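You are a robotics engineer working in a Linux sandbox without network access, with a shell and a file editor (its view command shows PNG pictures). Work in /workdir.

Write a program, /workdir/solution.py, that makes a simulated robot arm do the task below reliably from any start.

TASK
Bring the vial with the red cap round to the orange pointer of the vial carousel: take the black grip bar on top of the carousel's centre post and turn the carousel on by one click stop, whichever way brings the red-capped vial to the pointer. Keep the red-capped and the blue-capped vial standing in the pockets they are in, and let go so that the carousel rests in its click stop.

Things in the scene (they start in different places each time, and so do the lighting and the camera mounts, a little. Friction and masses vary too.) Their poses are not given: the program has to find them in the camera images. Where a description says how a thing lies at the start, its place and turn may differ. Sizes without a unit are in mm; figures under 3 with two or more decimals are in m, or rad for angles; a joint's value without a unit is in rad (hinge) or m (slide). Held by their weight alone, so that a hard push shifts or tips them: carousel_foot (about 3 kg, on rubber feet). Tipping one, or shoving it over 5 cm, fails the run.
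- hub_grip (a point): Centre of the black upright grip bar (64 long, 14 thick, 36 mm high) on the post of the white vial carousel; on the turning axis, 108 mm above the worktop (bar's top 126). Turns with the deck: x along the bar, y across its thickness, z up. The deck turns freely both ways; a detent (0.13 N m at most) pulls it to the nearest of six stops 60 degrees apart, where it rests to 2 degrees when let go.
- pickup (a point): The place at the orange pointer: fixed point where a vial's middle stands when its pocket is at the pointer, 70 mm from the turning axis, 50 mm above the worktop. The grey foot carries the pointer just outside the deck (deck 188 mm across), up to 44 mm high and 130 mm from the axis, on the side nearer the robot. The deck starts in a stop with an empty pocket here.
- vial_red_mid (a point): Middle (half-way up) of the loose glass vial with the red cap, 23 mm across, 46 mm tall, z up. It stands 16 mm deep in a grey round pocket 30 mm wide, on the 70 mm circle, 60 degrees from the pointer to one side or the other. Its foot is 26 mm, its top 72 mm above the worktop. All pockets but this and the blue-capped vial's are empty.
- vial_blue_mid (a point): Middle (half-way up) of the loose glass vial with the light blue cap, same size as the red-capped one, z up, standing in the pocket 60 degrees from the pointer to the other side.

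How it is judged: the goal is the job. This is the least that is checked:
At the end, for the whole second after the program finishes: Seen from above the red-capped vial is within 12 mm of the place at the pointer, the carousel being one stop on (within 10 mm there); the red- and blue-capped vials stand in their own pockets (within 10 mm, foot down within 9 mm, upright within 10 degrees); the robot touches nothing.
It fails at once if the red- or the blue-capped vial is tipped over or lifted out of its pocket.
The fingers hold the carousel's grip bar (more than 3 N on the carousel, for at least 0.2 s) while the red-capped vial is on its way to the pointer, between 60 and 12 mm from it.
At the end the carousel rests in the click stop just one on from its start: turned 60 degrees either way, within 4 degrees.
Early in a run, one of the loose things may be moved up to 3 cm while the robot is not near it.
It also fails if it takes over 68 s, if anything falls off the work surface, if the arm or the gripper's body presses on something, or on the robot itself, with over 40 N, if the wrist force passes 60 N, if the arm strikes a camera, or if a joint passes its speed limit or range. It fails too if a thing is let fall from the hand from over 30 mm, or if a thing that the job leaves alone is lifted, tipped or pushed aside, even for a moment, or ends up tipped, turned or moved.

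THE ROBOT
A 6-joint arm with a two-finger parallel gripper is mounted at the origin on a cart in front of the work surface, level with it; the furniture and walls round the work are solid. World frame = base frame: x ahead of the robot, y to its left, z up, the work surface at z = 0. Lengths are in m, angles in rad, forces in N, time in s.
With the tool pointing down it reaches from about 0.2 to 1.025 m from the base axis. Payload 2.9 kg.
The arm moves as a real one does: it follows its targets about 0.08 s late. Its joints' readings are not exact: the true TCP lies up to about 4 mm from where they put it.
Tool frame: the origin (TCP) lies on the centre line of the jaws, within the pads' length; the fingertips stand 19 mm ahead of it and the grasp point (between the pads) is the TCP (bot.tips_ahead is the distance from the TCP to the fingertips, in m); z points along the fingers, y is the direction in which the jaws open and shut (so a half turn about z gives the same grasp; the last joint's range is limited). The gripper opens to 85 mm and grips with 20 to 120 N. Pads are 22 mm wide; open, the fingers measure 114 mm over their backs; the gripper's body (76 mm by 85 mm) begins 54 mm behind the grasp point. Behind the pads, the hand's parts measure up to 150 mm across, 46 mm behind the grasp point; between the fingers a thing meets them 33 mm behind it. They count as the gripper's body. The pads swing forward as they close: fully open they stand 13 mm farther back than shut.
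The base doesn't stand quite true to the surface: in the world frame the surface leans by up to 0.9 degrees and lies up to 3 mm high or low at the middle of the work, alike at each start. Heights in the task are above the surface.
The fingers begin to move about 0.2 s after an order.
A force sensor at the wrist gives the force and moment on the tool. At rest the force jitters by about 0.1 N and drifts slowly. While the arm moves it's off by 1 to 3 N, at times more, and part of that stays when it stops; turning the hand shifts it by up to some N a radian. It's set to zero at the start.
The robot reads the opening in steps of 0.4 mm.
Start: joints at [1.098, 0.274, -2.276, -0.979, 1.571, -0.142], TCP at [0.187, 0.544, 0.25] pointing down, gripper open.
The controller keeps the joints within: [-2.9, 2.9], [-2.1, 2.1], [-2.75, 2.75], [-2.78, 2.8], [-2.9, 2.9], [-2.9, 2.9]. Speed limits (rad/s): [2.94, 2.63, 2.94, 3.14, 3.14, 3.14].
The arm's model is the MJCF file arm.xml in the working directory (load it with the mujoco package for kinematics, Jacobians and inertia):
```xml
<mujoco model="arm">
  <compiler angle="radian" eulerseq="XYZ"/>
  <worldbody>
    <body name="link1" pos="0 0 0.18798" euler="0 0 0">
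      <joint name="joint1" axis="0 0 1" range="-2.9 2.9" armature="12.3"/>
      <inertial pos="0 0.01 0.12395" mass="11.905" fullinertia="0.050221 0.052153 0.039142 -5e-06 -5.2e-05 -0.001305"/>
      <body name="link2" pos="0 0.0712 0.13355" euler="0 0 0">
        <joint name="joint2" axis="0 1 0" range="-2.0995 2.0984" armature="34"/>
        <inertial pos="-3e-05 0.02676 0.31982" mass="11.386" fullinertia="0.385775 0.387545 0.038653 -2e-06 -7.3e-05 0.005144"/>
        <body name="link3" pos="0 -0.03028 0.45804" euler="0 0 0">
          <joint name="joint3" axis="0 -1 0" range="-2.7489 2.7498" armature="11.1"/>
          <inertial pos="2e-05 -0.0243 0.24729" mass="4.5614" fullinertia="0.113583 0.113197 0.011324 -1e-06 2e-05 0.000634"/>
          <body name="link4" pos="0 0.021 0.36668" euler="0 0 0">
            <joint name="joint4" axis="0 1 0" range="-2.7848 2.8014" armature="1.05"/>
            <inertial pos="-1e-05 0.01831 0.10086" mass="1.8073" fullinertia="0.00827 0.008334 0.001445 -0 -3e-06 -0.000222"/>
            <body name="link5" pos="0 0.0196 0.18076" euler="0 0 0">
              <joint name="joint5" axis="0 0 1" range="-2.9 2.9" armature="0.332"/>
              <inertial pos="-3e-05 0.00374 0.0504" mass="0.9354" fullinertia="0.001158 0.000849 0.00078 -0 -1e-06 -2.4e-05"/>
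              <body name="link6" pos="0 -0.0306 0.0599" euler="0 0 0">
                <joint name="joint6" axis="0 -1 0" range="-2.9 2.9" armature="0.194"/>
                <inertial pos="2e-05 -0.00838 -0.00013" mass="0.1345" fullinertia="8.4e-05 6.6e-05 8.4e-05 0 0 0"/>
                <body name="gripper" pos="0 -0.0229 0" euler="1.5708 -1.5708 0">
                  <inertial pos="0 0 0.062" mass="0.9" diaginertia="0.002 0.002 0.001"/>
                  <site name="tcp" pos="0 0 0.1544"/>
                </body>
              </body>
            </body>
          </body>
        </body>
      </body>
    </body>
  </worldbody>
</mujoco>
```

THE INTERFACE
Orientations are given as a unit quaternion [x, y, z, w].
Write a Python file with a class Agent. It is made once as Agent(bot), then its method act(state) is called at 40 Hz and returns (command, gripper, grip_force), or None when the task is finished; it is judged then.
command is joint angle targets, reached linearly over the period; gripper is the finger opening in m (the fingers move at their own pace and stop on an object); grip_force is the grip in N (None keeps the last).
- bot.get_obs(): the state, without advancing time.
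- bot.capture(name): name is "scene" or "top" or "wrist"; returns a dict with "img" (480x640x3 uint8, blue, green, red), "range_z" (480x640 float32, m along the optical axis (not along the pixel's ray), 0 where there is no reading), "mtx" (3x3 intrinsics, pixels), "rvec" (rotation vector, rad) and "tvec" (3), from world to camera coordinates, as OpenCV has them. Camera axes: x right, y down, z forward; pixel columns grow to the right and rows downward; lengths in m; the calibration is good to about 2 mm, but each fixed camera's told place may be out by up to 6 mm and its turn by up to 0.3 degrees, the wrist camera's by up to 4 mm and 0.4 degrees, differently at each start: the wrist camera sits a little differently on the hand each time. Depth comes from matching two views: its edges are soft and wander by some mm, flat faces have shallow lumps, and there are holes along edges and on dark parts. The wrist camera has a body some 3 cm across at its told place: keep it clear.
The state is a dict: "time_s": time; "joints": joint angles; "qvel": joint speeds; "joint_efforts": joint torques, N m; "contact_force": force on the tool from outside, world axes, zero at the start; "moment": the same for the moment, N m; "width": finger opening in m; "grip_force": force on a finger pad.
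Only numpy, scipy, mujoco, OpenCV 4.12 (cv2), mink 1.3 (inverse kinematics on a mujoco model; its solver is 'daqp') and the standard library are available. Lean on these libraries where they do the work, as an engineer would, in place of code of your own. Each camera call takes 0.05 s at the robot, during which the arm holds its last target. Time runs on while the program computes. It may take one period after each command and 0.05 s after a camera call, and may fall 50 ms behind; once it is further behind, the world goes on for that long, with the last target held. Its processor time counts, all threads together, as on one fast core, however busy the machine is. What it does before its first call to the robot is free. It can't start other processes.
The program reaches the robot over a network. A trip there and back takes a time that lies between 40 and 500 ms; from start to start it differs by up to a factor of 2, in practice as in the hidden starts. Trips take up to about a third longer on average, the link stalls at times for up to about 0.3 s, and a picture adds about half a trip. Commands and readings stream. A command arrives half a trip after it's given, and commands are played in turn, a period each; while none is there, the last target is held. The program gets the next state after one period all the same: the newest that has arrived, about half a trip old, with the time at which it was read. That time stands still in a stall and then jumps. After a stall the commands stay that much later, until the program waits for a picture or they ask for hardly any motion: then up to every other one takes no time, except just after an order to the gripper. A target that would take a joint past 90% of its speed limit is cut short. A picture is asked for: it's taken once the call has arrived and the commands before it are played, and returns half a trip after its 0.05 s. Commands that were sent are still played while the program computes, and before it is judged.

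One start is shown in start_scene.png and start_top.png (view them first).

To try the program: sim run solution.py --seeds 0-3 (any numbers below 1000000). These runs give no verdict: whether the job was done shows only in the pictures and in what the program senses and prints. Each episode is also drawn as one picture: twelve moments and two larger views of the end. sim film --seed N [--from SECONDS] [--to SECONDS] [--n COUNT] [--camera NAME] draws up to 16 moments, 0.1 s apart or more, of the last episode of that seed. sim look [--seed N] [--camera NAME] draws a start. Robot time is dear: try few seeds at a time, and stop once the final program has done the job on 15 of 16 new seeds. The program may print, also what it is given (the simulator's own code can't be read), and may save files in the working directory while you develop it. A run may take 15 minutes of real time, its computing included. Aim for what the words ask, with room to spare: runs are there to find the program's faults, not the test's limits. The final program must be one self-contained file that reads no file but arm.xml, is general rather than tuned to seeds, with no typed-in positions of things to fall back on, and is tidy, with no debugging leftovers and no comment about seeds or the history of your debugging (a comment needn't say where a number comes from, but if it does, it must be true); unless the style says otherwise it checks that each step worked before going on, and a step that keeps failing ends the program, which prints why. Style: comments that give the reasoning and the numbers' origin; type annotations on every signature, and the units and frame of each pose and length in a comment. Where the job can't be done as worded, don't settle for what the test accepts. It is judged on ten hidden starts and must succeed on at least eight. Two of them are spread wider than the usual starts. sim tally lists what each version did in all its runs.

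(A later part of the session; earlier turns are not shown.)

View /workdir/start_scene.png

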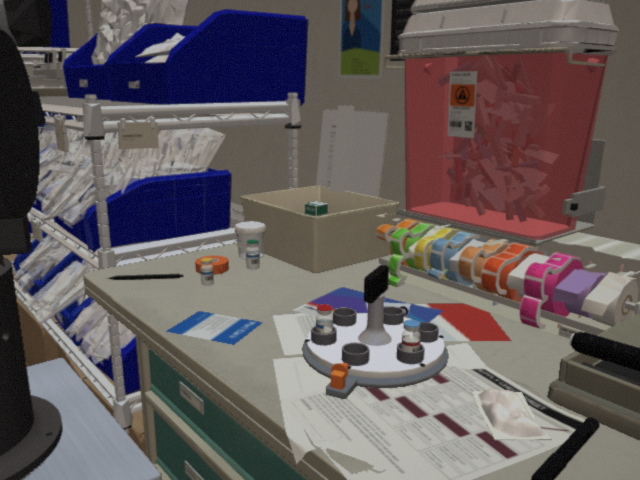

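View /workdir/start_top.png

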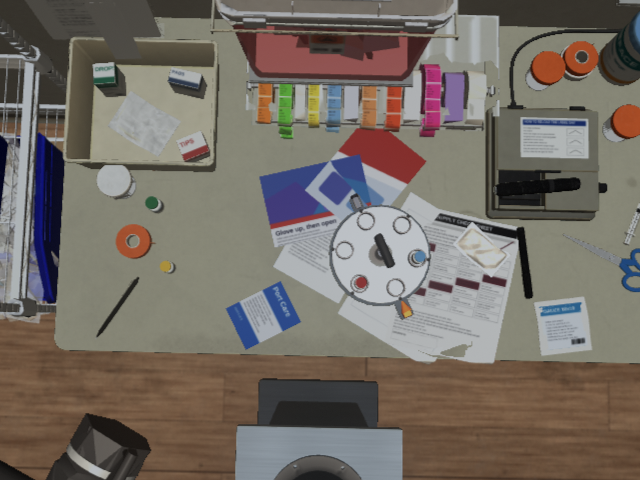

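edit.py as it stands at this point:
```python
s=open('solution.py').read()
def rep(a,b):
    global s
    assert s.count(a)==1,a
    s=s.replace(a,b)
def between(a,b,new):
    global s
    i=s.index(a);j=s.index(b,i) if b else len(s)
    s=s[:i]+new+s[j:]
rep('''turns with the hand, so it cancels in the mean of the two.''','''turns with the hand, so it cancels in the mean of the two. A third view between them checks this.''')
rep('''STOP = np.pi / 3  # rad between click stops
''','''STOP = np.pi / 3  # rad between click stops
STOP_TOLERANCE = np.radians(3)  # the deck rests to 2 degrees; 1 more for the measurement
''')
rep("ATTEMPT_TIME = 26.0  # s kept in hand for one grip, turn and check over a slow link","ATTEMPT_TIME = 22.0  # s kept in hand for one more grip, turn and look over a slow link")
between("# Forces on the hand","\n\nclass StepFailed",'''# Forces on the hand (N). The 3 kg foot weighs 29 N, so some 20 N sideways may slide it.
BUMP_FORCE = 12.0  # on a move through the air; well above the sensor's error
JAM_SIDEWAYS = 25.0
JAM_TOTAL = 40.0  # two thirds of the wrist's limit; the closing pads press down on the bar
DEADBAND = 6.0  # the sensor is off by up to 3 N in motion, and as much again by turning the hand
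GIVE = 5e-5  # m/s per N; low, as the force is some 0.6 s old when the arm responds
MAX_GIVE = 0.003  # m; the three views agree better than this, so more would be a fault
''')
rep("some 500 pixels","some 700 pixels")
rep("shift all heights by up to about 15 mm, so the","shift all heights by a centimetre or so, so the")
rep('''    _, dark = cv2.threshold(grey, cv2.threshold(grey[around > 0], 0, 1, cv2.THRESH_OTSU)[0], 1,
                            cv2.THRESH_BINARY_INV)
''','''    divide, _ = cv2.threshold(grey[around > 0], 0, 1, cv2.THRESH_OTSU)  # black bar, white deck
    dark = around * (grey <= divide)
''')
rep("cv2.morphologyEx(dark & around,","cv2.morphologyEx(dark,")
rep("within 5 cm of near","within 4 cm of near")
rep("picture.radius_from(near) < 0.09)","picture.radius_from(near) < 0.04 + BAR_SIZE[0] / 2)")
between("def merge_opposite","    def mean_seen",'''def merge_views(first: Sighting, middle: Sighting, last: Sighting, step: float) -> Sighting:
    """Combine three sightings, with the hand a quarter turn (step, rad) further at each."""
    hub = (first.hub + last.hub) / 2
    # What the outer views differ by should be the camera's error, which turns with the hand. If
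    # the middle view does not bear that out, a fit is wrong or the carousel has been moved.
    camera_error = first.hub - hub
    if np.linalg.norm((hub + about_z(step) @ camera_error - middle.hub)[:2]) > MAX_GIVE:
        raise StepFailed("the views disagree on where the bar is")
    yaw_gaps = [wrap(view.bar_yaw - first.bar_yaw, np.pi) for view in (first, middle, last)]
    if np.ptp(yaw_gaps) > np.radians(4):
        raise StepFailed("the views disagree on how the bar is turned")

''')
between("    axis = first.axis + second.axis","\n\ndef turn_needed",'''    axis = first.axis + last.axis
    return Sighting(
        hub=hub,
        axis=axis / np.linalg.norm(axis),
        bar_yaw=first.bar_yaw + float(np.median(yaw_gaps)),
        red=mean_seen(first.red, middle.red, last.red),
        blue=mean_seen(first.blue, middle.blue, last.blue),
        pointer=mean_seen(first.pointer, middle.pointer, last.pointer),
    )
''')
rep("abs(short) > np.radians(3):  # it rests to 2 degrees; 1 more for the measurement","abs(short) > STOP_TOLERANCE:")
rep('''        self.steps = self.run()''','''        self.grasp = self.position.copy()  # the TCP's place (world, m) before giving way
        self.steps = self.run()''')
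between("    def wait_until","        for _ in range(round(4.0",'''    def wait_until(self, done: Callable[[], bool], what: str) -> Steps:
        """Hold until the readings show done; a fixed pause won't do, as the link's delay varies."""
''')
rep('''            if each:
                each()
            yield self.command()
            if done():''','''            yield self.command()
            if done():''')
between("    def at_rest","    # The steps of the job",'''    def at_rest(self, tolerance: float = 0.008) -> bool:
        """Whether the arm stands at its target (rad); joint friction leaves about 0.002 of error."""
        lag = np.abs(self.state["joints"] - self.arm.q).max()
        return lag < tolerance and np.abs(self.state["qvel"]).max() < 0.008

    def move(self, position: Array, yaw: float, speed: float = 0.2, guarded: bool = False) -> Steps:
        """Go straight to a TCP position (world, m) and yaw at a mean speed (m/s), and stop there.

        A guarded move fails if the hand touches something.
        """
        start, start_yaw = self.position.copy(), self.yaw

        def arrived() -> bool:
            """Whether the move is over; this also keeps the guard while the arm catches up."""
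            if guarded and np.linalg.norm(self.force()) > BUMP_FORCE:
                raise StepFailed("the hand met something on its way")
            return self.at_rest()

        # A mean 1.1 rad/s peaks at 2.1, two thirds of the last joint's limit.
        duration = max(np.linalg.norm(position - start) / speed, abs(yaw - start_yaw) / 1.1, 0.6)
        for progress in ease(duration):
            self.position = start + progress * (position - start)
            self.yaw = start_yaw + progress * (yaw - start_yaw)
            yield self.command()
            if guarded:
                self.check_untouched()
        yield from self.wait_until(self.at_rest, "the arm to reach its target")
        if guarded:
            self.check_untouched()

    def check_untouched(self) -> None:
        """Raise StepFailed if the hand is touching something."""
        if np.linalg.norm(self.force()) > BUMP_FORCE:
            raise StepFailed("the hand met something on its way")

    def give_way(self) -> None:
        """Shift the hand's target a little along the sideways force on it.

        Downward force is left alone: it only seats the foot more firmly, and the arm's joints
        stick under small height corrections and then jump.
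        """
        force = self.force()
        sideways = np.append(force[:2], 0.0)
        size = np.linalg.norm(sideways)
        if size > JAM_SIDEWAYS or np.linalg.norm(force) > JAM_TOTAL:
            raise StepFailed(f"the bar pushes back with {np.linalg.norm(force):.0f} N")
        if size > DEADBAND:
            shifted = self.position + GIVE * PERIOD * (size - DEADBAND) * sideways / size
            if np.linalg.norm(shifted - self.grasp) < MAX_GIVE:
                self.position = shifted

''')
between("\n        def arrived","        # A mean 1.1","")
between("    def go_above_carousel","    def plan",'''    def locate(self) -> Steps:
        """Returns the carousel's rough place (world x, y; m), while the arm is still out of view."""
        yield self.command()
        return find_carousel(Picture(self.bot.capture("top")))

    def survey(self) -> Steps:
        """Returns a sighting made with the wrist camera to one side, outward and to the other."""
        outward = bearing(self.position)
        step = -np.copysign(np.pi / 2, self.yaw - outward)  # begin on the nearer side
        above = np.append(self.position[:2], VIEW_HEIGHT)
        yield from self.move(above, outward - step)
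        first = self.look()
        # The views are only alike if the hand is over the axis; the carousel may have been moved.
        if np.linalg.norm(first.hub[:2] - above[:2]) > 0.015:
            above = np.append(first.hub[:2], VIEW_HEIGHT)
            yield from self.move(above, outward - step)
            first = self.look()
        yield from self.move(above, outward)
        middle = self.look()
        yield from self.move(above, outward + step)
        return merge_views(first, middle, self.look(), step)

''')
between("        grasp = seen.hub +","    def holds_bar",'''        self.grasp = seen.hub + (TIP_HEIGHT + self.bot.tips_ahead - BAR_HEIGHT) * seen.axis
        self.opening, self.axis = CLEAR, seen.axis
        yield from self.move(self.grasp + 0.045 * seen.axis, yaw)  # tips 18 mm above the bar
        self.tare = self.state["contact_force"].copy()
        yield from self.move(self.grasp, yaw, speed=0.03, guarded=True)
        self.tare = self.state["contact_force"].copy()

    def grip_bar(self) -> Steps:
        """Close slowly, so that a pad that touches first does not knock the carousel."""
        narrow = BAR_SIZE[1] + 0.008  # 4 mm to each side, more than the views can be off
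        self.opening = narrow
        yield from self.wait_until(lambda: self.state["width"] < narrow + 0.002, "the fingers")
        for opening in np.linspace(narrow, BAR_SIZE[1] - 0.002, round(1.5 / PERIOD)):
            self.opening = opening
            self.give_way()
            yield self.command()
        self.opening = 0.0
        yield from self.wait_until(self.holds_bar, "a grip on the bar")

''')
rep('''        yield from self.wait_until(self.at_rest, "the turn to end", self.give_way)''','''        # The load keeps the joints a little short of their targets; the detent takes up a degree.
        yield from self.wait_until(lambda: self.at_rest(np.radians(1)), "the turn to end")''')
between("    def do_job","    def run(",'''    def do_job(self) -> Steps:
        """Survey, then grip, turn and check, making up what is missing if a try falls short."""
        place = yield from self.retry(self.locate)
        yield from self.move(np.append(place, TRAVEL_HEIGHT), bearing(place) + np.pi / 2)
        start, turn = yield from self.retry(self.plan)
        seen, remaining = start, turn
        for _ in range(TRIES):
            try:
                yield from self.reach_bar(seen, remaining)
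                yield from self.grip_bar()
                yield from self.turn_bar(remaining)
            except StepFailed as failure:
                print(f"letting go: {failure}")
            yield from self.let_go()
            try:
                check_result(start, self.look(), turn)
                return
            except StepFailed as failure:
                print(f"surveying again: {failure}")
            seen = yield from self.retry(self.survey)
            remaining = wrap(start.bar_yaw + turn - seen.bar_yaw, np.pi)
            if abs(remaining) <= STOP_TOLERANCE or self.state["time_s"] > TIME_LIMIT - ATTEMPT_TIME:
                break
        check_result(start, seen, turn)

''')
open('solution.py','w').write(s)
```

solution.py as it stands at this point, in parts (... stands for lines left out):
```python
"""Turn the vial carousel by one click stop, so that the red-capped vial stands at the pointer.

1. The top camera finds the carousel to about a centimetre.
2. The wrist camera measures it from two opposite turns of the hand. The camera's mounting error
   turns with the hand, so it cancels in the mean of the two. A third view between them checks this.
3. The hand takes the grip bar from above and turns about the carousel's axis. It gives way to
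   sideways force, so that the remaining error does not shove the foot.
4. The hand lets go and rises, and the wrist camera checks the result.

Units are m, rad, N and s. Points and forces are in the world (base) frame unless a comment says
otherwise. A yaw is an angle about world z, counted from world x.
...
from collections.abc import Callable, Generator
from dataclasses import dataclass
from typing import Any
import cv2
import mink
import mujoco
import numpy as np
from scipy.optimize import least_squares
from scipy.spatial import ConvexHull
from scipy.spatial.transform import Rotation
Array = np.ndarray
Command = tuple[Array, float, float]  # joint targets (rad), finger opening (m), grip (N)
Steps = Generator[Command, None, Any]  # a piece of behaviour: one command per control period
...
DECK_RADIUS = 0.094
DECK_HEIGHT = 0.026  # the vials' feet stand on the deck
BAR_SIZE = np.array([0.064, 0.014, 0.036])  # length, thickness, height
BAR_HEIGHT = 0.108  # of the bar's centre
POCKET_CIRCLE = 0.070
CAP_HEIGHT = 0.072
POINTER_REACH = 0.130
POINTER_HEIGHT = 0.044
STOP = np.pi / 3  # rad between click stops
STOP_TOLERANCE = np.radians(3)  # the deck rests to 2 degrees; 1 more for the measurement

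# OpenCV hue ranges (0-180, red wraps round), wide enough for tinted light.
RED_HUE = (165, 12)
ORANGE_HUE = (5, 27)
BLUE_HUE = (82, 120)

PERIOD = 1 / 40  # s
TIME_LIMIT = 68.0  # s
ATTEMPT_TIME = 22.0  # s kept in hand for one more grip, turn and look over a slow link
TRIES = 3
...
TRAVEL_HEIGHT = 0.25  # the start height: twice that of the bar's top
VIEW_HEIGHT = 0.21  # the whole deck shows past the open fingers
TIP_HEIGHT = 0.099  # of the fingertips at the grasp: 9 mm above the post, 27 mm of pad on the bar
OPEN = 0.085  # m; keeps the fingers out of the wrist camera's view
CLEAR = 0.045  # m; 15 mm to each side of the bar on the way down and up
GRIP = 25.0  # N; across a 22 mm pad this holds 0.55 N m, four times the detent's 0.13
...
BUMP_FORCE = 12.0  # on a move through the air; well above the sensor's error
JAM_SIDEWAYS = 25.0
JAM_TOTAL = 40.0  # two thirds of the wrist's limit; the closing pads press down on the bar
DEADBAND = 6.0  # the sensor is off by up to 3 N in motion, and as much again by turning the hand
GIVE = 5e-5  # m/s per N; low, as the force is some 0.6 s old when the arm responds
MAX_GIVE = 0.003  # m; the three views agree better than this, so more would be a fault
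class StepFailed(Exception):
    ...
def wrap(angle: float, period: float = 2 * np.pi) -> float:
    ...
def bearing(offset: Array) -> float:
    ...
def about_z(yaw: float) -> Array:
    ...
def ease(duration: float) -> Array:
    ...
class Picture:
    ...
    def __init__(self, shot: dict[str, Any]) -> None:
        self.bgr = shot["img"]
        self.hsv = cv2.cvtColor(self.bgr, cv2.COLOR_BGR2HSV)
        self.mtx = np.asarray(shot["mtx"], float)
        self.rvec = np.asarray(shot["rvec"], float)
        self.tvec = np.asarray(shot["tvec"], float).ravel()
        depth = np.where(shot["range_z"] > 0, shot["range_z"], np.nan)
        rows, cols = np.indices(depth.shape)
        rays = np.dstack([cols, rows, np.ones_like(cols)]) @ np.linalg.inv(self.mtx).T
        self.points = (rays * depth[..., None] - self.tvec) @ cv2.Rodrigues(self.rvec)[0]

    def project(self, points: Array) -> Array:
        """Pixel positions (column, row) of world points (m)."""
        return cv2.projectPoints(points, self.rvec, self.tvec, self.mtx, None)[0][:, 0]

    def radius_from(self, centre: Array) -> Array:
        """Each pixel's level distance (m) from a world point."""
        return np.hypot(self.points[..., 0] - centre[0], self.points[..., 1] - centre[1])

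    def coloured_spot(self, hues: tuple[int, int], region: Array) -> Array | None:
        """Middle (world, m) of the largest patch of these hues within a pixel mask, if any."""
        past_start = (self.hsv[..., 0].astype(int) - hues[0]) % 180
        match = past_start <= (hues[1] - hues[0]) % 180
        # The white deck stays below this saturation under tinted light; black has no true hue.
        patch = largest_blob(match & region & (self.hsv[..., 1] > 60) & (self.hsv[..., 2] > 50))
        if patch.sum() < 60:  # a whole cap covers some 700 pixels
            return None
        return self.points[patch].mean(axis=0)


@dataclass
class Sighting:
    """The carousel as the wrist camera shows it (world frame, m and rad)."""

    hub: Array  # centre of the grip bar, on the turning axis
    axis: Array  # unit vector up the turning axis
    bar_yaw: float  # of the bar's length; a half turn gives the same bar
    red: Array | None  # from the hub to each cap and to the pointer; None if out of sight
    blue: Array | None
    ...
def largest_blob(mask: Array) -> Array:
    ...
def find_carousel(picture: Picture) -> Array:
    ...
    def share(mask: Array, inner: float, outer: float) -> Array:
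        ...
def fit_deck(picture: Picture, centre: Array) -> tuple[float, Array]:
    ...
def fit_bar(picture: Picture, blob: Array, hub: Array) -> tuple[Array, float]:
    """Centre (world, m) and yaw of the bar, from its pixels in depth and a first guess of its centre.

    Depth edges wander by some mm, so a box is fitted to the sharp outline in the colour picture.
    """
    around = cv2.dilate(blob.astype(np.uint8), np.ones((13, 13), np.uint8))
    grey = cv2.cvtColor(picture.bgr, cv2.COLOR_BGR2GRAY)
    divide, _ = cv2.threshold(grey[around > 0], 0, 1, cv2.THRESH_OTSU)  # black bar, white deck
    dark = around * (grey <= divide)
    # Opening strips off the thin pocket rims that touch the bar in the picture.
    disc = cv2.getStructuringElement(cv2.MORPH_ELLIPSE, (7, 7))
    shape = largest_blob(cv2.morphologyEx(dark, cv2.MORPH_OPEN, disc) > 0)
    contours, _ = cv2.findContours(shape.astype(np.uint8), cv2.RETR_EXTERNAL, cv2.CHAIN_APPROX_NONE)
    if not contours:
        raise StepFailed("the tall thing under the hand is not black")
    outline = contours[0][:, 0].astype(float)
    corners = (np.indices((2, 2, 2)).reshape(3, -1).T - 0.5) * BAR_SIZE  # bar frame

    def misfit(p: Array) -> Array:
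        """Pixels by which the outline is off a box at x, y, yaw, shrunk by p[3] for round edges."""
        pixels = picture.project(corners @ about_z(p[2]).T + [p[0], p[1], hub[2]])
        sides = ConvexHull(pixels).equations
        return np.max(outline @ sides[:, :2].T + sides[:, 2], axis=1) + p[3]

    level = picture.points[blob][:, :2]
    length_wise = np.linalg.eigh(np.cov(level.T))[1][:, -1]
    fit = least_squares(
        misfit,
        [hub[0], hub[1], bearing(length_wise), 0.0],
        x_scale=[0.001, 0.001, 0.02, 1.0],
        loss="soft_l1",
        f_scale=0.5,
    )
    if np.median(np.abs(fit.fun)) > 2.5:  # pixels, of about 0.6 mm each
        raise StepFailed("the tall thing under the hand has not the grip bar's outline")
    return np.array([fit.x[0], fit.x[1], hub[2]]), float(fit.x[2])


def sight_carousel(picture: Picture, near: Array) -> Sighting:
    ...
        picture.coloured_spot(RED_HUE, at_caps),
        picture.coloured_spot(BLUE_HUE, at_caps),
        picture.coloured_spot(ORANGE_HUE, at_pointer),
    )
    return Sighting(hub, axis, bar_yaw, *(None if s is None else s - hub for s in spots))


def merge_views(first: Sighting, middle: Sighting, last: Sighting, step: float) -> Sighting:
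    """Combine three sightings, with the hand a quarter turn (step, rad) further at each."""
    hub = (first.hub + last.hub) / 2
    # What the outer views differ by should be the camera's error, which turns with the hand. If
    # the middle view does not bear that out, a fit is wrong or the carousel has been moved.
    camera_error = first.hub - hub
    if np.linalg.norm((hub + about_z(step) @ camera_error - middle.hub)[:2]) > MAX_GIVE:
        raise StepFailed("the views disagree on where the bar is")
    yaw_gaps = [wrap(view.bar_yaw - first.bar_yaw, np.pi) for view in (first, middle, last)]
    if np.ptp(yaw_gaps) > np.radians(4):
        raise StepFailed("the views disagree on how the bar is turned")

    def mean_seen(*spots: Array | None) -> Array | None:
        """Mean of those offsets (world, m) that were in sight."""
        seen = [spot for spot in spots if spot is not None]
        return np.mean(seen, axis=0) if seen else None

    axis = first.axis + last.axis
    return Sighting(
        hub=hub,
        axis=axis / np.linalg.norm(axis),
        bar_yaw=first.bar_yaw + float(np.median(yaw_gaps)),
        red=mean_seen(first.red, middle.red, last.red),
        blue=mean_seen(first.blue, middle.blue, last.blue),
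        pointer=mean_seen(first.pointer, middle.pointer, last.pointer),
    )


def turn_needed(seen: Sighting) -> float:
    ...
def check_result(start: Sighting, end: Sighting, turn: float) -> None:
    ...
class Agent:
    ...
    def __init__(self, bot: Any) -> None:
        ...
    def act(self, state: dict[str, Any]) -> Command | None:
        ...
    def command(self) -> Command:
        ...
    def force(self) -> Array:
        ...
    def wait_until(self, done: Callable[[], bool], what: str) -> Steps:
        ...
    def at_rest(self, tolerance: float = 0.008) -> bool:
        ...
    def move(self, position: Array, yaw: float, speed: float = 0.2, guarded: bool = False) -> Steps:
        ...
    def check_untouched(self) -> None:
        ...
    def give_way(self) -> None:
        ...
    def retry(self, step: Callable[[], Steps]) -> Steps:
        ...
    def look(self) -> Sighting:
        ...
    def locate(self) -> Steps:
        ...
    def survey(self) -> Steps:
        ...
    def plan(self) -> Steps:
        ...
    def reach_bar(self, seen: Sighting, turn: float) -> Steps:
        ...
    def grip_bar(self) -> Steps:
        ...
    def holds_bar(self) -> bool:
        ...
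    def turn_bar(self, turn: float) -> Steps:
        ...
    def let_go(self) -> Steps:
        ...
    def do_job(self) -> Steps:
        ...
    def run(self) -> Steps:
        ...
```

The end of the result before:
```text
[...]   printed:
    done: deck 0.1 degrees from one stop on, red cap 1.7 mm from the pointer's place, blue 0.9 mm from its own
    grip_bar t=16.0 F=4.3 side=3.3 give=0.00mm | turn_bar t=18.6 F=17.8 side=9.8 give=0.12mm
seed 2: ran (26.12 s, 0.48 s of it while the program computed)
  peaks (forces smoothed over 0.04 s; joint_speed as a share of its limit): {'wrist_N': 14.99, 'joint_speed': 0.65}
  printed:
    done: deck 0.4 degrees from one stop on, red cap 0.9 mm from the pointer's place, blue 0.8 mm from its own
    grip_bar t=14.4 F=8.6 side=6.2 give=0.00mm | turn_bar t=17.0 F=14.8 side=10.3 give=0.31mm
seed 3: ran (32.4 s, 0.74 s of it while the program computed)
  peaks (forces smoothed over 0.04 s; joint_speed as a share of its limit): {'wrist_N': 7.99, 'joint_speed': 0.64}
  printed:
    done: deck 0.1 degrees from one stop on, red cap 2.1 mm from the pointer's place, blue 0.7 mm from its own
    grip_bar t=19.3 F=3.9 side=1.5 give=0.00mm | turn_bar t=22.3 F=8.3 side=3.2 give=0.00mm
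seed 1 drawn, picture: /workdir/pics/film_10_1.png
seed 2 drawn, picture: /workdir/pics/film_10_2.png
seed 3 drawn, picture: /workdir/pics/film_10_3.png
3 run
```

```bash
cd /workdir; cat > t4.py <<'E'
import pickle,glob,numpy as np,solution as S,cv2,itertools
np.set_printoptions(precision=2,suppress=True)
for f in sorted(glob.glob('data/r_*'))[-3:]:
    L,sh=pickle.load(open(f,'rb'))
    print([(k,round(list(g)[0]['st']['time_s'],1)) for k,g in itertools.groupby(L,lambda l:l['ph'])],len(sh))
    c=S.find_carousel(S.Picture(sh[0][1]));W=[x for n,x in sh if n=='wrist']
    v=[S.sight_carousel(S.Picture(w),c) for w in W]
    a,b,d,e=v[-4:];m=S.merge_views(a,b,d,-np.pi/2);err=a.hub-m.hub
    ya=S.bearing(cv2.Rodrigues(np.array(W[-4]['rvec']))[0][0]);ye=S.bearing(cv2.Rodrigues(np.array(W[-1]['rvec']))[0][0])
    print('top err',(c-m.hub[:2])*1e3,'mid resid',(m.hub+S.about_z(-np.pi/2)@err-b.hub)*1e3,'foot shift',(e.hub-S.about_z(ye-ya)@err-m.hub)*1e3)
    for gain in ([.45]*3,[1.5]*3,[.7,1,1.2],[1.2,1,.75],[.85,1.15,.85]):
        def t(w):
            w=dict(w);w['img']=np.clip(w['img']*np.array(gain)+np.random.randn(480,640,3)*4,0,255).astype('u1');return S.sight_carousel(S.Picture(w),c)
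        try:
            u=[t(w) for w in W[-4:]];n=S.merge_views(*u[:3],-np.pi/2);print(' ',gain,(n.hub-m.hub)*1e3,end=' ');S.check_result(n,u[3],S.turn_needed(n))
        except S.StepFailed as x: print(' ',gain,'FAIL',x)
E
python t4.py
cp dbg.py fault.py; cat >> fault.py <<'E'
_B=Agent
class Agent(_B):
    n=0
    def reach_bar(s,seen,turn):
        import copy
        seen=copy.copy(seen)
        if s.n==0: seen.hub=seen.hub+[.0015,.002,0]
        yield from super().reach_bar(seen,turn)
    def turn_bar(s,turn):
        s.n+=1
        yield from super().turn_bar(turn*(.3 if s.n==1 else 1))
E
sim run fault.py --seeds 6
```

```text
[('locate', 0.0), ('', 0.0), ('survey', 3.9), ('reach_bar', 10.8), ('grip_bar', 16.0), ('turn_bar', 18.6), ('let_go', 23.0), ('', 25.5)] 5
top err [-1.9  10.13] mid resid [1.24 0.29 0.11] foot shift [-0.73 -1.3  -0.04]
  [0.45, 0.45, 0.45] [-0.02  0.02  0.  ] done: deck 0.2 degrees from one stop on, red cap 1.5 mm from the pointer's place, blue 0.7 mm from its own
  [1.5, 1.5, 1.5] [-0.07  0.06  0.  ] done: deck 0.2 degrees from one stop on, red cap 1.8 mm from the pointer's place, blue 0.9 mm from its own
  [0.7, 1, 1.2] [-0.02  0.02  0.  ]   [0.7, 1, 1.2] FAIL the two caps and the pointer are not all in sight
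  [1.2, 1, 0.75] [-0.02  0.02  0.  ] done: deck 0.2 degrees from one stop on, red cap 1.7 mm from the pointer's place, blue 1.6 mm from its own
  [0.85, 1.15, 0.85] [-0.02  0.02  0.  ]   [0.85, 1.15, 0.85] FAIL the two caps and the pointer are not all in sight
[('locate', 0.0), ('', 0.0), ('survey', 3.9), ('reach_bar', 10.4), ('grip_bar', 14.4), ('turn_bar', 17.0), ('let_go', 21.5), ('', 23.9)] 5
top err [4.25 3.77] mid resid [-0.59 -0.35 -0.04] foot shift [-0.91  0.   -0.01]
  [0.45, 0.45, 0.45] [ 0.01 -0.    0.  ] done: deck 0.3 degrees from one stop on, red cap 0.5 mm from the pointer's place, blue 0.8 mm from its own
  [1.5, 1.5, 1.5] [ 0.06 -0.01  0.  ] done: deck 0.3 degrees from one stop on, red cap 1.0 mm from the pointer's place, blue 0.8 mm from its own
  [0.7, 1, 1.2] [-0.01  0.    0.  ]   [0.7, 1, 1.2] FAIL the two caps and the pointer are not all in sight
  [1.2, 1, 0.75] [-0.06 -0.02  0.  ] done: deck 0.3 degrees from one stop on, red cap 0.9 mm from the pointer's place, blue 1.6 mm from its own
  [0.85, 1.15, 0.85] [-0.03 -0.02  0.  ] done: deck 0.3 degrees from one stop on, red cap 0.9 mm from the pointer's place, blue 0.2 mm from its own
[('locate', 0.0), ('', 0.0), ('survey', 5.2), ('reach_bar', 13.4), ('grip_bar', 19.3), ('turn_bar', 22.3), ('let_go', 26.9), ('', 29.8)] 5
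top err [ 0.47 -3.46] mid resid [0.46 0.34 0.09] foot shift [-0.49 -0.34 -0.04]
  [0.45, 0.45, 0.45] [ 0.02 -0.    0.  ] done: deck 0.1 degrees from one stop on, red cap 1.8 mm from the pointer's place, blue 0.5 mm from its own
  [1.5, 1.5, 1.5] [ 0.04 -0.02  0.  ] done: deck 0.2 degrees from one stop on, red cap 2.1 mm from the pointer's place, blue 0.7 mm from its own
  [0.7, 1, 1.2] [ 0.01 -0.01  0.  ]   [0.7, 1, 1.2] FAIL the two caps and the pointer are not all in sight
  [1.2, 1, 0.75] [0.02 0.01 0.  ] done: deck 0.0 degrees from one stop on, red cap 2.0 mm from the pointer's place, blue 1.2 mm from its own
  [0.85, 1.15, 0.85] [0.01 0.   0.  ]   [0.85, 1.15, 0.85] FAIL the two caps are not both in sight at their height
seed 6: ran (52.87 s, 0.76 s of it while the program computed)
  peaks (forces smoothed over 0.04 s; joint_speed as a share of its limit): {'wrist_N': 23.89, 'joint_speed': 0.65}
  printed:
    surveying again: the deck rests 58.5 degrees off its stop
    done: deck 0.6 degrees from one stop on, red cap 2.0 mm from the pointer's place, blue 1.7 mm from its own
    grip_bar t=16.9 F=19.7 side=18.2 give=2.47mm | turn_bar t=19.8 F=24.5 side=21.9 give=3.14mm
seed 6 drawn, picture: /workdir/pics/film_11_6.png
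1 run
```

```bash
cd /workdir; cat > edit2.py <<'E'
exec(open('edit.py').read().split("rep('''turns with")[0])
rep('''        self.hsv = cv2.cvtColor(self.bgr, cv2.COLOR_BGR2HSV)
''','')
between("    def coloured_spot","\n\n@dataclass",'''    def balanced_hsv(self, white: Array) -> Array:
        """The picture in HSV, with the light's tint taken out by a mask of mostly white pixels."""
        gains = 200.0 / np.median(self.bgr[white], axis=0)  # 200 leaves room for brighter things
        return cv2.cvtColor(cv2.transform(self.bgr, np.diag(gains)), cv2.COLOR_BGR2HSV)
''')
rep("# OpenCV hue ranges (0-180, red wraps round), wide enough for tinted light.","# OpenCV hue ranges (0-180, red wraps round), round the hues seen in wrist pictures.")
between("    spots = (","\n\ndef merge_views",'''    hsv = picture.balanced_hsv((radius < DECK_RADIUS) & (np.abs(height - DECK_HEIGHT) < 0.003))

    def spot(hues: tuple[int, int], region: Array) -> Array | None:
        """From the hub to the largest patch of these hues in a pixel mask (world, m), if any."""
        in_range = (hsv[..., 0].astype(int) - hues[0]) % 180 <= (hues[1] - hues[0]) % 180
        # White, grey and black have no true hue.
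        patch = largest_blob(region & in_range & (hsv[..., 1] > 60) & (hsv[..., 2] > 50))
        if patch.sum() < 60:  # a whole cap covers some 700 pixels
            return None
        return picture.points[patch].mean(axis=0) - hub

    return Sighting(
        hub,
        axis,
        bar_yaw,
        red=spot(RED_HUE, at_caps),
        blue=spot(BLUE_HUE, at_caps),
        pointer=spot(ORANGE_HUE, at_pointer),
    )
''')
rep('''    turns with the hand''' if False else '''   turns with the hand, so it cancels in the mean of the two. A third view between them checks this.''','''   turns with the hand, so it cancels in the mean of the two. A view between them checks this.''')
rep('''"""Centre (world, m) and yaw of the bar, from its pixels in depth and a first guess of its centre.''','''"""Centre (world, m) and yaw of the bar, from its pixels in depth and a guess at its centre.''')
open('solution.py','w').write(s)
E
python edit2.py; sed -i 's/\[-3:\]:/[-4:-1]:/' t4.py; python t4.py | grep -v locate; awk 'length>100{print FILENAME":"FNR": "length}' solution.py; cat solution.py
```

```text
top err [-1.9  10.13] mid resid [1.24 0.29 0.11] foot shift [-0.73 -1.3  -0.04]
  [0.45, 0.45, 0.45] [-0.03  0.03  0.  ] done: deck 0.2 degrees from one stop on, red cap 1.8 mm from the pointer's place, blue 1.1 mm from its own
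  [1.5, 1.5, 1.5] [-0.05  0.05  0.  ] done: deck 0.2 degrees from one stop on, red cap 1.7 mm from the pointer's place, blue 1.0 mm from its own
  [0.7, 1, 1.2] [-0.03  0.03  0.  ] done: deck 0.2 degrees from one stop on, red cap 1.8 mm from the pointer's place, blue 1.0 mm from its own
  [1.2, 1, 0.75] [-0.03  0.03  0.  ] done: deck 0.2 degrees from one stop on, red cap 1.8 mm from the pointer's place, blue 1.0 mm from its own
  [0.85, 1.15, 0.85] [-0.02  0.02  0.  ] done: deck 0.3 degrees from one stop on, red cap 1.8 mm from the pointer's place, blue 1.0 mm from its own
top err [4.25 3.77] mid resid [-0.59 -0.35 -0.04] foot shift [-0.91  0.   -0.01]
  [0.45, 0.45, 0.45] [-0.02  0.    0.  ] done: deck 0.3 degrees from one stop on, red cap 0.9 mm from the pointer's place, blue 0.9 mm from its own
  [1.5, 1.5, 1.5] [ 0.06 -0.02  0.  ] done: deck 0.3 degrees from one stop on, red cap 1.0 mm from the pointer's place, blue 0.8 mm from its own
  [0.7, 1, 1.2] [-0.  0.  0.] done: deck 0.4 degrees from one stop on, red cap 0.9 mm from the pointer's place, blue 0.9 mm from its own
  [1.2, 1, 0.75] [0.02 0.01 0.  ] done: deck 0.2 degrees from one stop on, red cap 0.9 mm from the pointer's place, blue 0.9 mm from its own
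  [0.85, 1.15, 0.85] [-0.01 -0.01  0.  ] done: deck 0.3 degrees from one stop on, red cap 1.0 mm from the pointer's place, blue 0.9 mm from its own
top err [ 0.47 -3.46] mid resid [0.46 0.34 0.09] foot shift [-0.49 -0.34 -0.04]
  [0.45, 0.45, 0.45] [-0.01 -0.02  0.  ] done: deck 0.1 degrees from one stop on, red cap 2.1 mm from the pointer's place, blue 0.8 mm from its own
  [1.5, 1.5, 1.5] [ 0.03 -0.02  0.  ] done: deck 0.2 degrees from one stop on, red cap 2.1 mm from the pointer's place, blue 0.7 mm from its own
  [0.7, 1, 1.2] [0. 0. 0.] done: deck 0.0 degrees from one stop on, red cap 2.1 mm from the pointer's place, blue 0.7 mm from its own
  [1.2, 1, 0.75] [-0.02 -0.01  0.  ] done: deck 0.1 degrees from one stop on, red cap 2.1 mm from the pointer's place, blue 0.8 mm from its own
  [0.85, 1.15, 0.85] [-0.02 -0.    0.  ] done: deck 0.0 degrees from one stop on, red cap 2.1 mm from the pointer's place, blue 0.8 mm from its own
solution.py:328: 101
solution.py:331: 101
solution.py:386: 101
solution.py:445: 101
solution.py:472: 101
solution.py:498: 101
solution.py:515: 102
"""Turn the vial carousel by one click stop, so that the red-capped vial stands at the pointer.

1. The top camera finds the carousel to about a centimetre.
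2. The wrist camera measures it from two opposite turns of the hand. The camera's mounting error
   turns with the hand, so it cancels in the mean of the two. A view between them checks this.
3. The hand takes the grip bar from above and turns about the carousel's axis. It gives way to
   sideways force, so that the remaining error does not shove the foot.
4. The hand lets go and rises, and the wrist camera checks the result.

Units are m, rad, N and s. Points and forces are in the world (base) frame unless a comment says
otherwise. A yaw is an angle about world z, counted from world x.
"""
from collections.abc import Callable, Generator
from dataclasses import dataclass
from typing import Any

import cv2
import mink
import mujoco
import numpy as np
from scipy.optimize import least_squares
from scipy.spatial import ConvexHull
from scipy.spatial.transform import Rotation

Array = np.ndarray
Command = tuple[Array, float, float]  # joint targets (rad), finger opening (m), grip (N)
Steps = Generator[Command, None, Any]  # a piece of behaviour: one command per control period

# The carousel, from the task's description (m; heights are above the worktop).
DECK_RADIUS = 0.094
DECK_HEIGHT = 0.026  # the vials' feet stand on the deck
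BAR_SIZE = np.array([0.064, 0.014, 0.036])  # length, thickness, height
BAR_HEIGHT = 0.108  # of the bar's centre
POCKET_CIRCLE = 0.070
CAP_HEIGHT = 0.072
POINTER_REACH = 0.130
POINTER_HEIGHT = 0.044
STOP = np.pi / 3  # rad between click stops
STOP_TOLERANCE = np.radians(3)  # the deck rests to 2 degrees; 1 more for the measurement

# OpenCV hue ranges (0-180, red wraps round), round the hues seen in wrist pictures.
RED_HUE = (165, 12)
ORANGE_HUE = (5, 27)
BLUE_HUE = (82, 120)

PERIOD = 1 / 40  # s
TIME_LIMIT = 68.0  # s
ATTEMPT_TIME = 22.0  # s kept in hand for one more grip, turn and look over a slow link
TRIES = 3

# TCP heights above the worktop (m).
TRAVEL_HEIGHT = 0.25  # the start height: twice that of the bar's top
VIEW_HEIGHT = 0.21  # the whole deck shows past the open fingers
TIP_HEIGHT = 0.099  # of the fingertips at the grasp: 9 mm above the post, 27 mm of pad on the bar

OPEN = 0.085  # m; keeps the fingers out of the wrist camera's view
CLEAR = 0.045  # m; 15 mm to each side of the bar on the way down and up
GRIP = 25.0  # N; across a 22 mm pad this holds 0.55 N m, four times the detent's 0.13

# Forces on the hand (N). The 3 kg foot weighs 29 N, so some 20 N sideways may slide it.
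BUMP_FORCE = 12.0  # on a move through the air; well above the sensor's error
JAM_SIDEWAYS = 25.0
JAM_TOTAL = 40.0  # two thirds of the wrist's limit; the closing pads press down on the bar
DEADBAND = 6.0  # the sensor is off by up to 3 N in motion, and as much again by turning the hand
GIVE = 5e-5  # m/s per N; low, as the force is some 0.6 s old when the arm responds
MAX_GIVE = 0.003  # m; the three views agree better than this, so more would be a fault


class StepFailed(Exception):
    """A step did not have the effect it should; the message says why."""


def wrap(angle: float, period: float = 2 * np.pi) -> float:
    """The angle (rad) brought to within half a period of zero."""
    return (angle + period / 2) % period - period / 2


def bearing(offset: Array) -> float:
    """Yaw (rad) of a vector."""
    return float(np.arctan2(offset[1], offset[0]))


def about_z(yaw: float) -> Array:
    """Rotation matrix for a yaw (rad)."""
    return Rotation.from_euler("z", yaw).as_matrix()


def ease(duration: float) -> Array:
    """Minimum-jerk progress from 0 to 1 over a duration (s), one value per control period."""
    u = np.linspace(0.0, 1.0, int(np.ceil(duration / PERIOD)) + 1)[1:]
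    return u**3 * (10 - 15 * u + 6 * u**2)


class Picture:
    """A camera picture with the world point (m) of each pixel; NaN where depth is missing."""

    def __init__(self, shot: dict[str, Any]) -> None:
        self.bgr = shot["img"]
        self.mtx = np.asarray(shot["mtx"], float)
        self.rvec = np.asarray(shot["rvec"], float)
        self.tvec = np.asarray(shot["tvec"], float).ravel()
        depth = np.where(shot["range_z"] > 0, shot["range_z"], np.nan)
        rows, cols = np.indices(depth.shape)
        rays = np.dstack([cols, rows, np.ones_like(cols)]) @ np.linalg.inv(self.mtx).T
        self.points = (rays * depth[..., None] - self.tvec) @ cv2.Rodrigues(self.rvec)[0]

    def project(self, points: Array) -> Array:
        """Pixel positions (column, row) of world points (m)."""
        return cv2.projectPoints(points, self.rvec, self.tvec, self.mtx, None)[0][:, 0]

    def radius_from(self, centre: Array) -> Array:
        """Each pixel's level distance (m) from a world point."""
        return np.hypot(self.points[..., 0] - centre[0], self.points[..., 1] - centre[1])

    def balanced_hsv(self, white: Array) -> Array:
        """The picture in HSV, with the light's tint taken out by a mask of mostly white pixels."""
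        gains = 200.0 / np.median(self.bgr[white], axis=0)  # 200 leaves room for brighter things
        return cv2.cvtColor(cv2.transform(self.bgr, np.diag(gains)), cv2.COLOR_BGR2HSV)


@dataclass
class Sighting:
    """The carousel as the wrist camera shows it (world frame, m and rad)."""

    hub: Array  # centre of the grip bar, on the turning axis
    axis: Array  # unit vector up the turning axis
    bar_yaw: float  # of the bar's length; a half turn gives the same bar
    red: Array | None  # from the hub to each cap and to the pointer; None if out of sight
    blue: Array | None
    pointer: Array | None


def largest_blob(mask: Array) -> Array:
    """The largest connected part of a pixel mask."""
    count, labels, stats, _ = cv2.connectedComponentsWithStats(mask.astype(np.uint8))
    if count < 2:
        return mask
    return labels == 1 + np.argmax(stats[1:, cv2.CC_STAT_AREA])


def find_carousel(picture: Picture) -> Array:
    """Rough place (world x, y; m) of the one low disc that stands free and has a tall middle.

    Only shape is used: the papers and the clutter have the same colours as the carousel.
    """
    cell, reach = 0.004, 1.1  # m; the map covers all that the arm reaches ahead of the robot
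    corner = np.array([0.0, -reach])
    heights = np.full((round(reach / cell), round(2 * reach / cell)), -1.0)
    points = picture.points[np.isfinite(picture.points[..., 2])]
    cells = np.floor((points[:, :2] - corner) / cell).astype(int)
    inside = np.all((cells >= 0) & (cells < heights.shape), axis=1)
    np.maximum.at(heights, tuple(cells[inside].T), points[inside, 2])

    radius = cell * np.hypot(*np.mgrid[-32:33, -32:33])

    def share(mask: Array, inner: float, outer: float) -> Array:
        """For each cell, the share of the ring (radii in m) round it that the mask covers."""
        ring = ((radius >= inner) & (radius < outer)).astype(np.float32)
        return cv2.filter2D(mask.astype(np.float32), -1, ring / ring.sum())

    # The bar covers a quarter of its circle, but being black it may give depth on only part of it.
    bar = np.minimum(1.0, share(np.abs(heights - BAR_HEIGHT) < 0.03, 0.0, BAR_SIZE[0] / 2) / 0.08)
    # The camera's error and the worktop's lean shift all heights by a centimetre or so, so the
    # level that parts deck from worktop is searched for as well.
    score = bar * np.max(
        [
            share((heights > level) & (heights < CAP_HEIGHT + 0.015), 0.04, DECK_RADIUS - 0.004)
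            * share(heights <= level, DECK_RADIUS + 0.01, POINTER_REACH)
            for level in DECK_HEIGHT * np.array([0.2, 0.6, 1.0])
        ],
        axis=0,
    )
    if score.max() < 0.5:  # a perfect match is 1
        raise StepFailed(f"the top camera shows no carousel (best match {score.max():.2f})")
    best = largest_blob(score > 0.95 * score.max())
    return corner + cell * (np.argwhere(best).mean(axis=0) + 0.5)


def fit_deck(picture: Picture, centre: Array) -> tuple[float, Array]:
    """Height (world z, m) of the deck at a centre (world, m), and the deck's upward normal."""
    radius = picture.radius_from(centre)
    near_deck = np.abs(picture.points[..., 2] - DECK_HEIGHT) < 0.02
    points = picture.points[near_deck & (radius > 0.03) & (radius < DECK_RADIUS - 0.008)][::5]
    if len(points) < 500:
        raise StepFailed("the wrist camera shows no deck under the grip bar")
    terms = np.column_stack([np.ones(len(points)), points[:, :2] - centre[:2]])
    # Pocket walls are outliers to the plane; the deck's own lumps are about 1 mm.
    plane = least_squares(
        lambda p: terms @ p - points[:, 2],
        [np.median(points[:, 2]), 0.0, 0.0],
        loss="cauchy",
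        f_scale=0.001,
    ).x
    normal = np.array([-plane[1], -plane[2], 1.0])
    return plane[0], normal / np.linalg.norm(normal)


def fit_bar(picture: Picture, blob: Array, hub: Array) -> tuple[Array, float]:
    """Centre (world, m) and yaw of the bar, from its pixels in depth and a guess at its centre.

    Depth edges wander by some mm, so a box is fitted to the sharp outline in the colour picture.
    """
    around = cv2.dilate(blob.astype(np.uint8), np.ones((13, 13), np.uint8))
    grey = cv2.cvtColor(picture.bgr, cv2.COLOR_BGR2GRAY)
    divide, _ = cv2.threshold(grey[around > 0], 0, 1, cv2.THRESH_OTSU)  # black bar, white deck
    dark = around * (grey <= divide)
    # Opening strips off the thin pocket rims that touch the bar in the picture.
    disc = cv2.getStructuringElement(cv2.MORPH_ELLIPSE, (7, 7))
    shape = largest_blob(cv2.morphologyEx(dark, cv2.MORPH_OPEN, disc) > 0)
    contours, _ = cv2.findContours(shape.astype(np.uint8), cv2.RETR_EXTERNAL, cv2.CHAIN_APPROX_NONE)
    if not contours:
        raise StepFailed("the tall thing under the hand is not black")
    outline = contours[0][:, 0].astype(float)
    corners = (np.indices((2, 2, 2)).reshape(3, -1).T - 0.5) * BAR_SIZE  # bar frame

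    def misfit(p: Array) -> Array:
        """Pixels by which the outline is off a box at x, y, yaw, shrunk by p[3] for round edges."""
        pixels = picture.project(corners @ about_z(p[2]).T + [p[0], p[1], hub[2]])
        sides = ConvexHull(pixels).equations
        return np.max(outline @ sides[:, :2].T + sides[:, 2], axis=1) + p[3]

    level = picture.points[blob][:, :2]
    length_wise = np.linalg.eigh(np.cov(level.T))[1][:, -1]
    fit = least_squares(
        misfit,
        [hub[0], hub[1], bearing(length_wise), 0.0],
        x_scale=[0.001, 0.001, 0.02, 1.0],
        loss="soft_l1",
        f_scale=0.5,
    )
    if np.median(np.abs(fit.fun)) > 2.5:  # pixels, of about 0.6 mm each
        raise StepFailed("the tall thing under the hand has not the grip bar's outline")
    return np.array([fit.x[0], fit.x[1], hub[2]]), float(fit.x[2])


def sight_carousel(picture: Picture, near: Array) -> Sighting:
    """Measure the carousel in a wrist picture; its axis is within 4 cm of near (world x, y; m)."""
    tall = np.abs(picture.points[..., 2] - BAR_HEIGHT - 0.01) < 0.028  # clears caps and fingers
    blob = largest_blob(tall & (picture.radius_from(near) < 0.04 + BAR_SIZE[0] / 2))
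    if blob.sum() < 400:  # the bar's top alone covers some 2500 pixels
        raise StepFailed("the wrist camera shows no grip bar")
    hub = picture.points[blob].mean(axis=0)
    deck_z, axis = fit_deck(picture, hub)
    hub[2] = deck_z + BAR_HEIGHT - DECK_HEIGHT
    hub, bar_yaw = fit_bar(picture, blob, hub)

    # Colours count only at the radius and height where a cap or the pointer can be.
    radius = picture.radius_from(hub)
    height = picture.points[..., 2] - (deck_z - DECK_HEIGHT)
    at_caps = (np.abs(radius - POCKET_CIRCLE) < 0.02) & (np.abs(height - CAP_HEIGHT) < 0.008)
    at_pointer = (
        (radius > DECK_RADIUS)
        & (radius < POINTER_REACH + 0.008)
        & (np.abs(height - POINTER_HEIGHT + 0.008) < 0.016)
    )
    hsv = picture.balanced_hsv((radius < DECK_RADIUS) & (np.abs(height - DECK_HEIGHT) < 0.003))

    def spot(hues: tuple[int, int], region: Array) -> Array | None:
        """From the hub to the largest patch of these hues in a pixel mask (world, m), if any."""
        in_range = (hsv[..., 0].astype(int) - hues[0]) % 180 <= (hues[1] - hues[0]) % 180
        # White, grey and black have no true hue.
        patch = largest_blob(region & in_range & (hsv[..., 1] > 60) & (hsv[..., 2] > 50))
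        if patch.sum() < 60:  # a whole cap covers some 700 pixels
            return None
        return picture.points[patch].mean(axis=0) - hub

    return Sighting(
        hub,
        axis,
        bar_yaw,
        red=spot(RED_HUE, at_caps),
        blue=spot(BLUE_HUE, at_caps),
        pointer=spot(ORANGE_HUE, at_pointer),
    )


def merge_views(first: Sighting, middle: Sighting, last: Sighting, step: float) -> Sighting:
    """Combine three sightings, with the hand a quarter turn (step, rad) further at each."""
    hub = (first.hub + last.hub) / 2
    # What the outer views differ by should be the camera's error, which turns with the hand. If
    # the middle view does not bear that out, a fit is wrong or the carousel has been moved.
    camera_error = first.hub - hub
    if np.linalg.norm((hub + about_z(step) @ camera_error - middle.hub)[:2]) > MAX_GIVE:
        raise StepFailed("the views disagree on where the bar is")
    yaw_gaps = [wrap(view.bar_yaw - first.bar_yaw, np.pi) for view in (first, middle, last)]
    if np.ptp(yaw_gaps) > np.radians(4):
        raise StepFailed("the views disagree on how the bar is turned")

    def mean_seen(*spots: Array | None) -> Array | None:
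        """Mean of those offsets (world, m) that were in sight."""
        seen = [spot for spot in spots if spot is not None]
        return np.mean(seen, axis=0) if seen else None

    axis = first.axis + last.axis
    return Sighting(
        hub=hub,
        axis=axis / np.linalg.norm(axis),
        bar_yaw=first.bar_yaw + float(np.median(yaw_gaps)),
        red=mean_seen(first.red, middle.red, last.red),
        blue=mean_seen(first.blue, middle.blue, last.blue),
        pointer=mean_seen(first.pointer, middle.pointer, last.pointer),
    )


def turn_needed(seen: Sighting) -> float:
    """The one-stop turn (rad, anticlockwise from above) that brings the red cap to the pointer."""
    if seen.red is None or seen.blue is None or seen.pointer is None:
        raise StepFailed("the two caps and the pointer are not all in sight")
    from_red = wrap(bearing(seen.pointer) - bearing(seen.red))
    from_blue = wrap(bearing(seen.pointer) - bearing(seen.blue))
    turn = float(np.copysign(STOP, from_red))
    if max(abs(from_red - turn), abs(from_blue + turn)) > STOP / 4:
        raise StepFailed("the caps are not one stop to each side of the pointer")
    return turn


def check_result(start: Sighting, end: Sighting, turn: float) -> None:
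    """Raise StepFailed unless the deck has made the turn (rad) and has carried both vials along."""
    short = wrap(start.bar_yaw + turn - end.bar_yaw, np.pi)
    if abs(short) > STOP_TOLERANCE:
        raise StepFailed(f"the deck rests {np.degrees(abs(short)):.1f} degrees off its stop")
    if end.red is None or end.blue is None:
        raise StepFailed("the two caps are not both in sight at their height")
    pickup = POCKET_CIRCLE * about_z(bearing(start.pointer))[:, 0]
    red_off = np.linalg.norm((end.red - pickup)[:2])
    blue_off = np.linalg.norm((end.blue - about_z(2 * turn) @ pickup)[:2])
    if max(red_off, blue_off) > 0.009:  # a vial has 3.5 mm of play in its pocket
        raise StepFailed(f"caps out of place: red {red_off * 1e3:.0f}, blue {blue_off * 1e3:.0f} mm")
    print(
        f"done: deck {np.degrees(abs(short)):.1f} degrees from one stop on, red cap "
        f"{red_off * 1e3:.1f} mm from the pointer's place, blue {blue_off * 1e3:.1f} mm from its own"
    )


class Agent:
    """Runs the job as one generator, of which act() takes a command each period."""

    def __init__(self, bot: Any) -> None:
        self.bot = bot
        self.arm = mink.Configuration(mujoco.MjModel.from_xml_path("arm.xml"))
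        self.tcp_task = mink.FrameTask("tcp", "site", position_cost=1.0, orientation_cost=1.0)
        self.state = bot.get_obs()
        self.arm.update(self.state["joints"])
        tcp = self.arm.get_transform_frame_to_world("tcp", "site")
        # What the hand is told to do.
        self.position = tcp.translation().copy()  # of the TCP (world, m)
        self.yaw = bearing(tcp.rotation().as_matrix()[:, 0])  # of tool x, along the pads' width
        self.axis = np.array([0.0, 0.0, 1.0])  # the fingers point down this line (world)
        self.opening = OPEN
        self.tare = np.zeros(3)  # the force reading (world, N) with the hand touching nothing
        self.grasp = self.position.copy()  # the TCP's place (world, m) before giving way
        self.steps = self.run()

    def act(self, state: dict[str, Any]) -> Command | None:
        """The next command, or None when the job is over."""
        self.state = state
        return next(self.steps, None)

    # Motion

    def command(self) -> Command:
        """The command for the hand's present target."""
        lean = Rotation.from_rotvec(np.cross([0.0, 0.0, 1.0], self.axis)).as_matrix()  # small angle
        rotation = mink.SO3.from_matrix(lean @ about_z(self.yaw) @ np.diag([1.0, -1.0, -1.0]))
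        self.tcp_task.set_target(mink.SE3.from_rotation_and_translation(rotation, self.position))
        for _ in range(2):  # the target moves little in a period, so two Newton steps reach it
            step = mink.solve_ik(self.arm, [self.tcp_task], 1.0, "daqp", damping=1e-9)
            self.arm.integrate_inplace(step, 1.0)
        if np.linalg.norm(self.tcp_task.compute_error(self.arm)) > 0.002:
            raise StepFailed("the hand's target is out of reach")
        return self.arm.q.copy(), self.opening, GRIP

    def force(self) -> Array:
        """Force on the hand (world, N) since the last tare."""
        return self.state["contact_force"] - self.tare

    def wait_until(self, done: Callable[[], bool], what: str) -> Steps:
        """Hold until the readings show done; a fixed pause won't do, as the link's delay varies."""
        for _ in range(round(4.0 / PERIOD)):  # several times the slowest trip plus a stall
            yield self.command()
            if done():
                return
        raise StepFailed(f"timed out waiting for {what}")

    def at_rest(self, tolerance: float = 0.008) -> bool:
        """Whether the arm stands at its target (rad); joint friction leaves about 0.002 of error."""
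        lag = np.abs(self.state["joints"] - self.arm.q).max()
        return lag < tolerance and np.abs(self.state["qvel"]).max() < 0.008

    def move(self, position: Array, yaw: float, speed: float = 0.2, guarded: bool = False) -> Steps:
        """Go straight to a TCP position (world, m) and yaw at a mean speed (m/s), and stop there.

        A guarded move fails if the hand touches something.
        """
        start, start_yaw = self.position.copy(), self.yaw
        # A mean 1.1 rad/s peaks at 2.1, two thirds of the last joint's limit.
        duration = max(np.linalg.norm(position - start) / speed, abs(yaw - start_yaw) / 1.1, 0.6)
        for progress in ease(duration):
            self.position = start + progress * (position - start)
            self.yaw = start_yaw + progress * (yaw - start_yaw)
            yield self.command()
            if guarded:
                self.check_untouched()
        yield from self.wait_until(self.at_rest, "the arm to reach its target")
        if guarded:
            self.check_untouched()

    def check_untouched(self) -> None:
        """Raise StepFailed if the hand is touching something."""
        if np.linalg.norm(self.force()) > BUMP_FORCE:
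            raise StepFailed("the hand met something on its way")

    def give_way(self) -> None:
        """Shift the hand's target a little along the sideways force on it.

        Downward force is left alone: it only seats the foot more firmly, and the arm's joints
        stick under small height corrections and then jump.
        """
        force = self.force()
        sideways = np.append(force[:2], 0.0)
        size = np.linalg.norm(sideways)
        if size > JAM_SIDEWAYS or np.linalg.norm(force) > JAM_TOTAL:
            raise StepFailed(f"the bar pushes back with {np.linalg.norm(force):.0f} N")
        if size > DEADBAND:
            shifted = self.position + GIVE * PERIOD * (size - DEADBAND) * sideways / size
            if np.linalg.norm(shifted - self.grasp) < MAX_GIVE:
                self.position = shifted

    # The steps of the job

    def retry(self, step: Callable[[], Steps]) -> Steps:
        """Run a step that touches nothing until it works, a few times at most."""
        for _ in range(TRIES - 1):
            try:
                return (yield from step())
            except StepFailed as failure:
                print(f"looking again: {failure}")
        return (yield from step())

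    def look(self) -> Sighting:
        """Measure the carousel below the hand, which must be at rest."""
        return sight_carousel(Picture(self.bot.capture("wrist")), self.position[:2])

    def locate(self) -> Steps:
        """Returns the carousel's rough place (world x, y; m), while the arm is still out of view."""
        yield self.command()
        return find_carousel(Picture(self.bot.capture("top")))

    def survey(self) -> Steps:
        """Returns a sighting made with the wrist camera to one side, outward and to the other."""
        outward = bearing(self.position)
        step = -np.copysign(np.pi / 2, self.yaw - outward)  # begin on the nearer side
        above = np.append(self.position[:2], VIEW_HEIGHT)
        yield from self.move(above, outward - step)
        first = self.look()
        # The views are only alike if the hand is over the axis; the carousel may have been moved.
        if np.linalg.norm(first.hub[:2] - above[:2]) > 0.015:
            above = np.append(first.hub[:2], VIEW_HEIGHT)
            yield from self.move(above, outward - step)
            first = self.look()
        yield from self.move(above, outward)
        middle = self.look()
        yield from self.move(above, outward + step)
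        return merge_views(first, middle, self.look(), step)

    def plan(self) -> Steps:
        """Survey the carousel; returns the sighting and the turn (rad) to make."""
        seen = yield from self.survey()
        return seen, turn_needed(seen)

    def reach_bar(self, seen: Sighting, turn: float) -> Steps:
        """Lower the open fingers round the bar, in the grasp that leaves room for the turn (rad)."""
        # Of the two grasps, the one that is within a quarter turn of outward half-way through the
        # turn keeps the last joint within about 2.2 rad of its middle.
        outward = bearing(seen.hub)
        yaw = outward + wrap(seen.bar_yaw + turn / 2 - outward, np.pi) - turn / 2
        self.grasp = seen.hub + (TIP_HEIGHT + self.bot.tips_ahead - BAR_HEIGHT) * seen.axis
        self.opening, self.axis = CLEAR, seen.axis
        yield from self.move(self.grasp + 0.045 * seen.axis, yaw)  # tips 18 mm above the bar
        self.tare = self.state["contact_force"].copy()
        yield from self.move(self.grasp, yaw, speed=0.03, guarded=True)
        self.tare = self.state["contact_force"].copy()

    def grip_bar(self) -> Steps:
        """Close slowly, so that a pad that touches first does not knock the carousel."""
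        narrow = BAR_SIZE[1] + 0.008  # 4 mm to each side, more than the views can be off
        self.opening = narrow
        yield from self.wait_until(lambda: self.state["width"] < narrow + 0.002, "the fingers")
        for opening in np.linspace(narrow, BAR_SIZE[1] - 0.002, round(1.5 / PERIOD)):
            self.opening = opening
            self.give_way()
            yield self.command()
        self.opening = 0.0
        yield from self.wait_until(self.holds_bar, "a grip on the bar")

    def holds_bar(self) -> bool:
        """Whether the pads press on something as thick as the bar."""
        return self.state["grip_force"] > GRIP / 2 and abs(self.state["width"] - BAR_SIZE[1]) < 0.004

    def turn_bar(self, turn: float) -> Steps:
        """Turn the held bar (rad), slowly enough that the hand can follow the true axis."""
        start = self.yaw
        for progress in ease(4.0):
            if not self.holds_bar():
                raise StepFailed("the grip on the bar was lost")
            self.give_way()
            self.yaw = start + progress * turn
            yield self.command()
        # The load keeps the joints a little short of their targets; the detent takes up a degree.
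        yield from self.wait_until(lambda: self.at_rest(np.radians(1)), "the turn to end")

    def let_go(self) -> Steps:
        """Open the fingers, and only then rise clear of the bar."""
        self.opening = CLEAR
        yield from self.wait_until(lambda: self.state["width"] > CLEAR - 0.005, "the fingers to open")
        self.opening = OPEN
        yield from self.move(np.append(self.position[:2], VIEW_HEIGHT), self.yaw, speed=0.08)

    def do_job(self) -> Steps:
        """Survey, then grip, turn and check, making up what is missing if a try falls short."""
        place = yield from self.retry(self.locate)
        yield from self.move(np.append(place, TRAVEL_HEIGHT), bearing(place) + np.pi / 2)
        start, turn = yield from self.retry(self.plan)
        seen, remaining = start, turn
        for _ in range(TRIES):
            try:
                yield from self.reach_bar(seen, remaining)
                yield from self.grip_bar()
                yield from self.turn_bar(remaining)
            except StepFailed as failure:
                print(f"letting go: {failure}")
            yield from self.let_go()
            try:
                check_result(start, self.look(), turn)
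                return
            except StepFailed as failure:
                print(f"surveying again: {failure}")
            seen = yield from self.retry(self.survey)
            remaining = wrap(start.bar_yaw + turn - seen.bar_yaw, np.pi)
            if abs(remaining) <= STOP_TOLERANCE or self.state["time_s"] > TIME_LIMIT - ATTEMPT_TIME:
                break
        check_result(start, seen, turn)

    def run(self) -> Steps:
        """The job, ending with the reason if a step keeps failing."""
        try:
            yield from self.do_job()
        except StepFailed as failure:
            print(f"giving up: {failure}")
```

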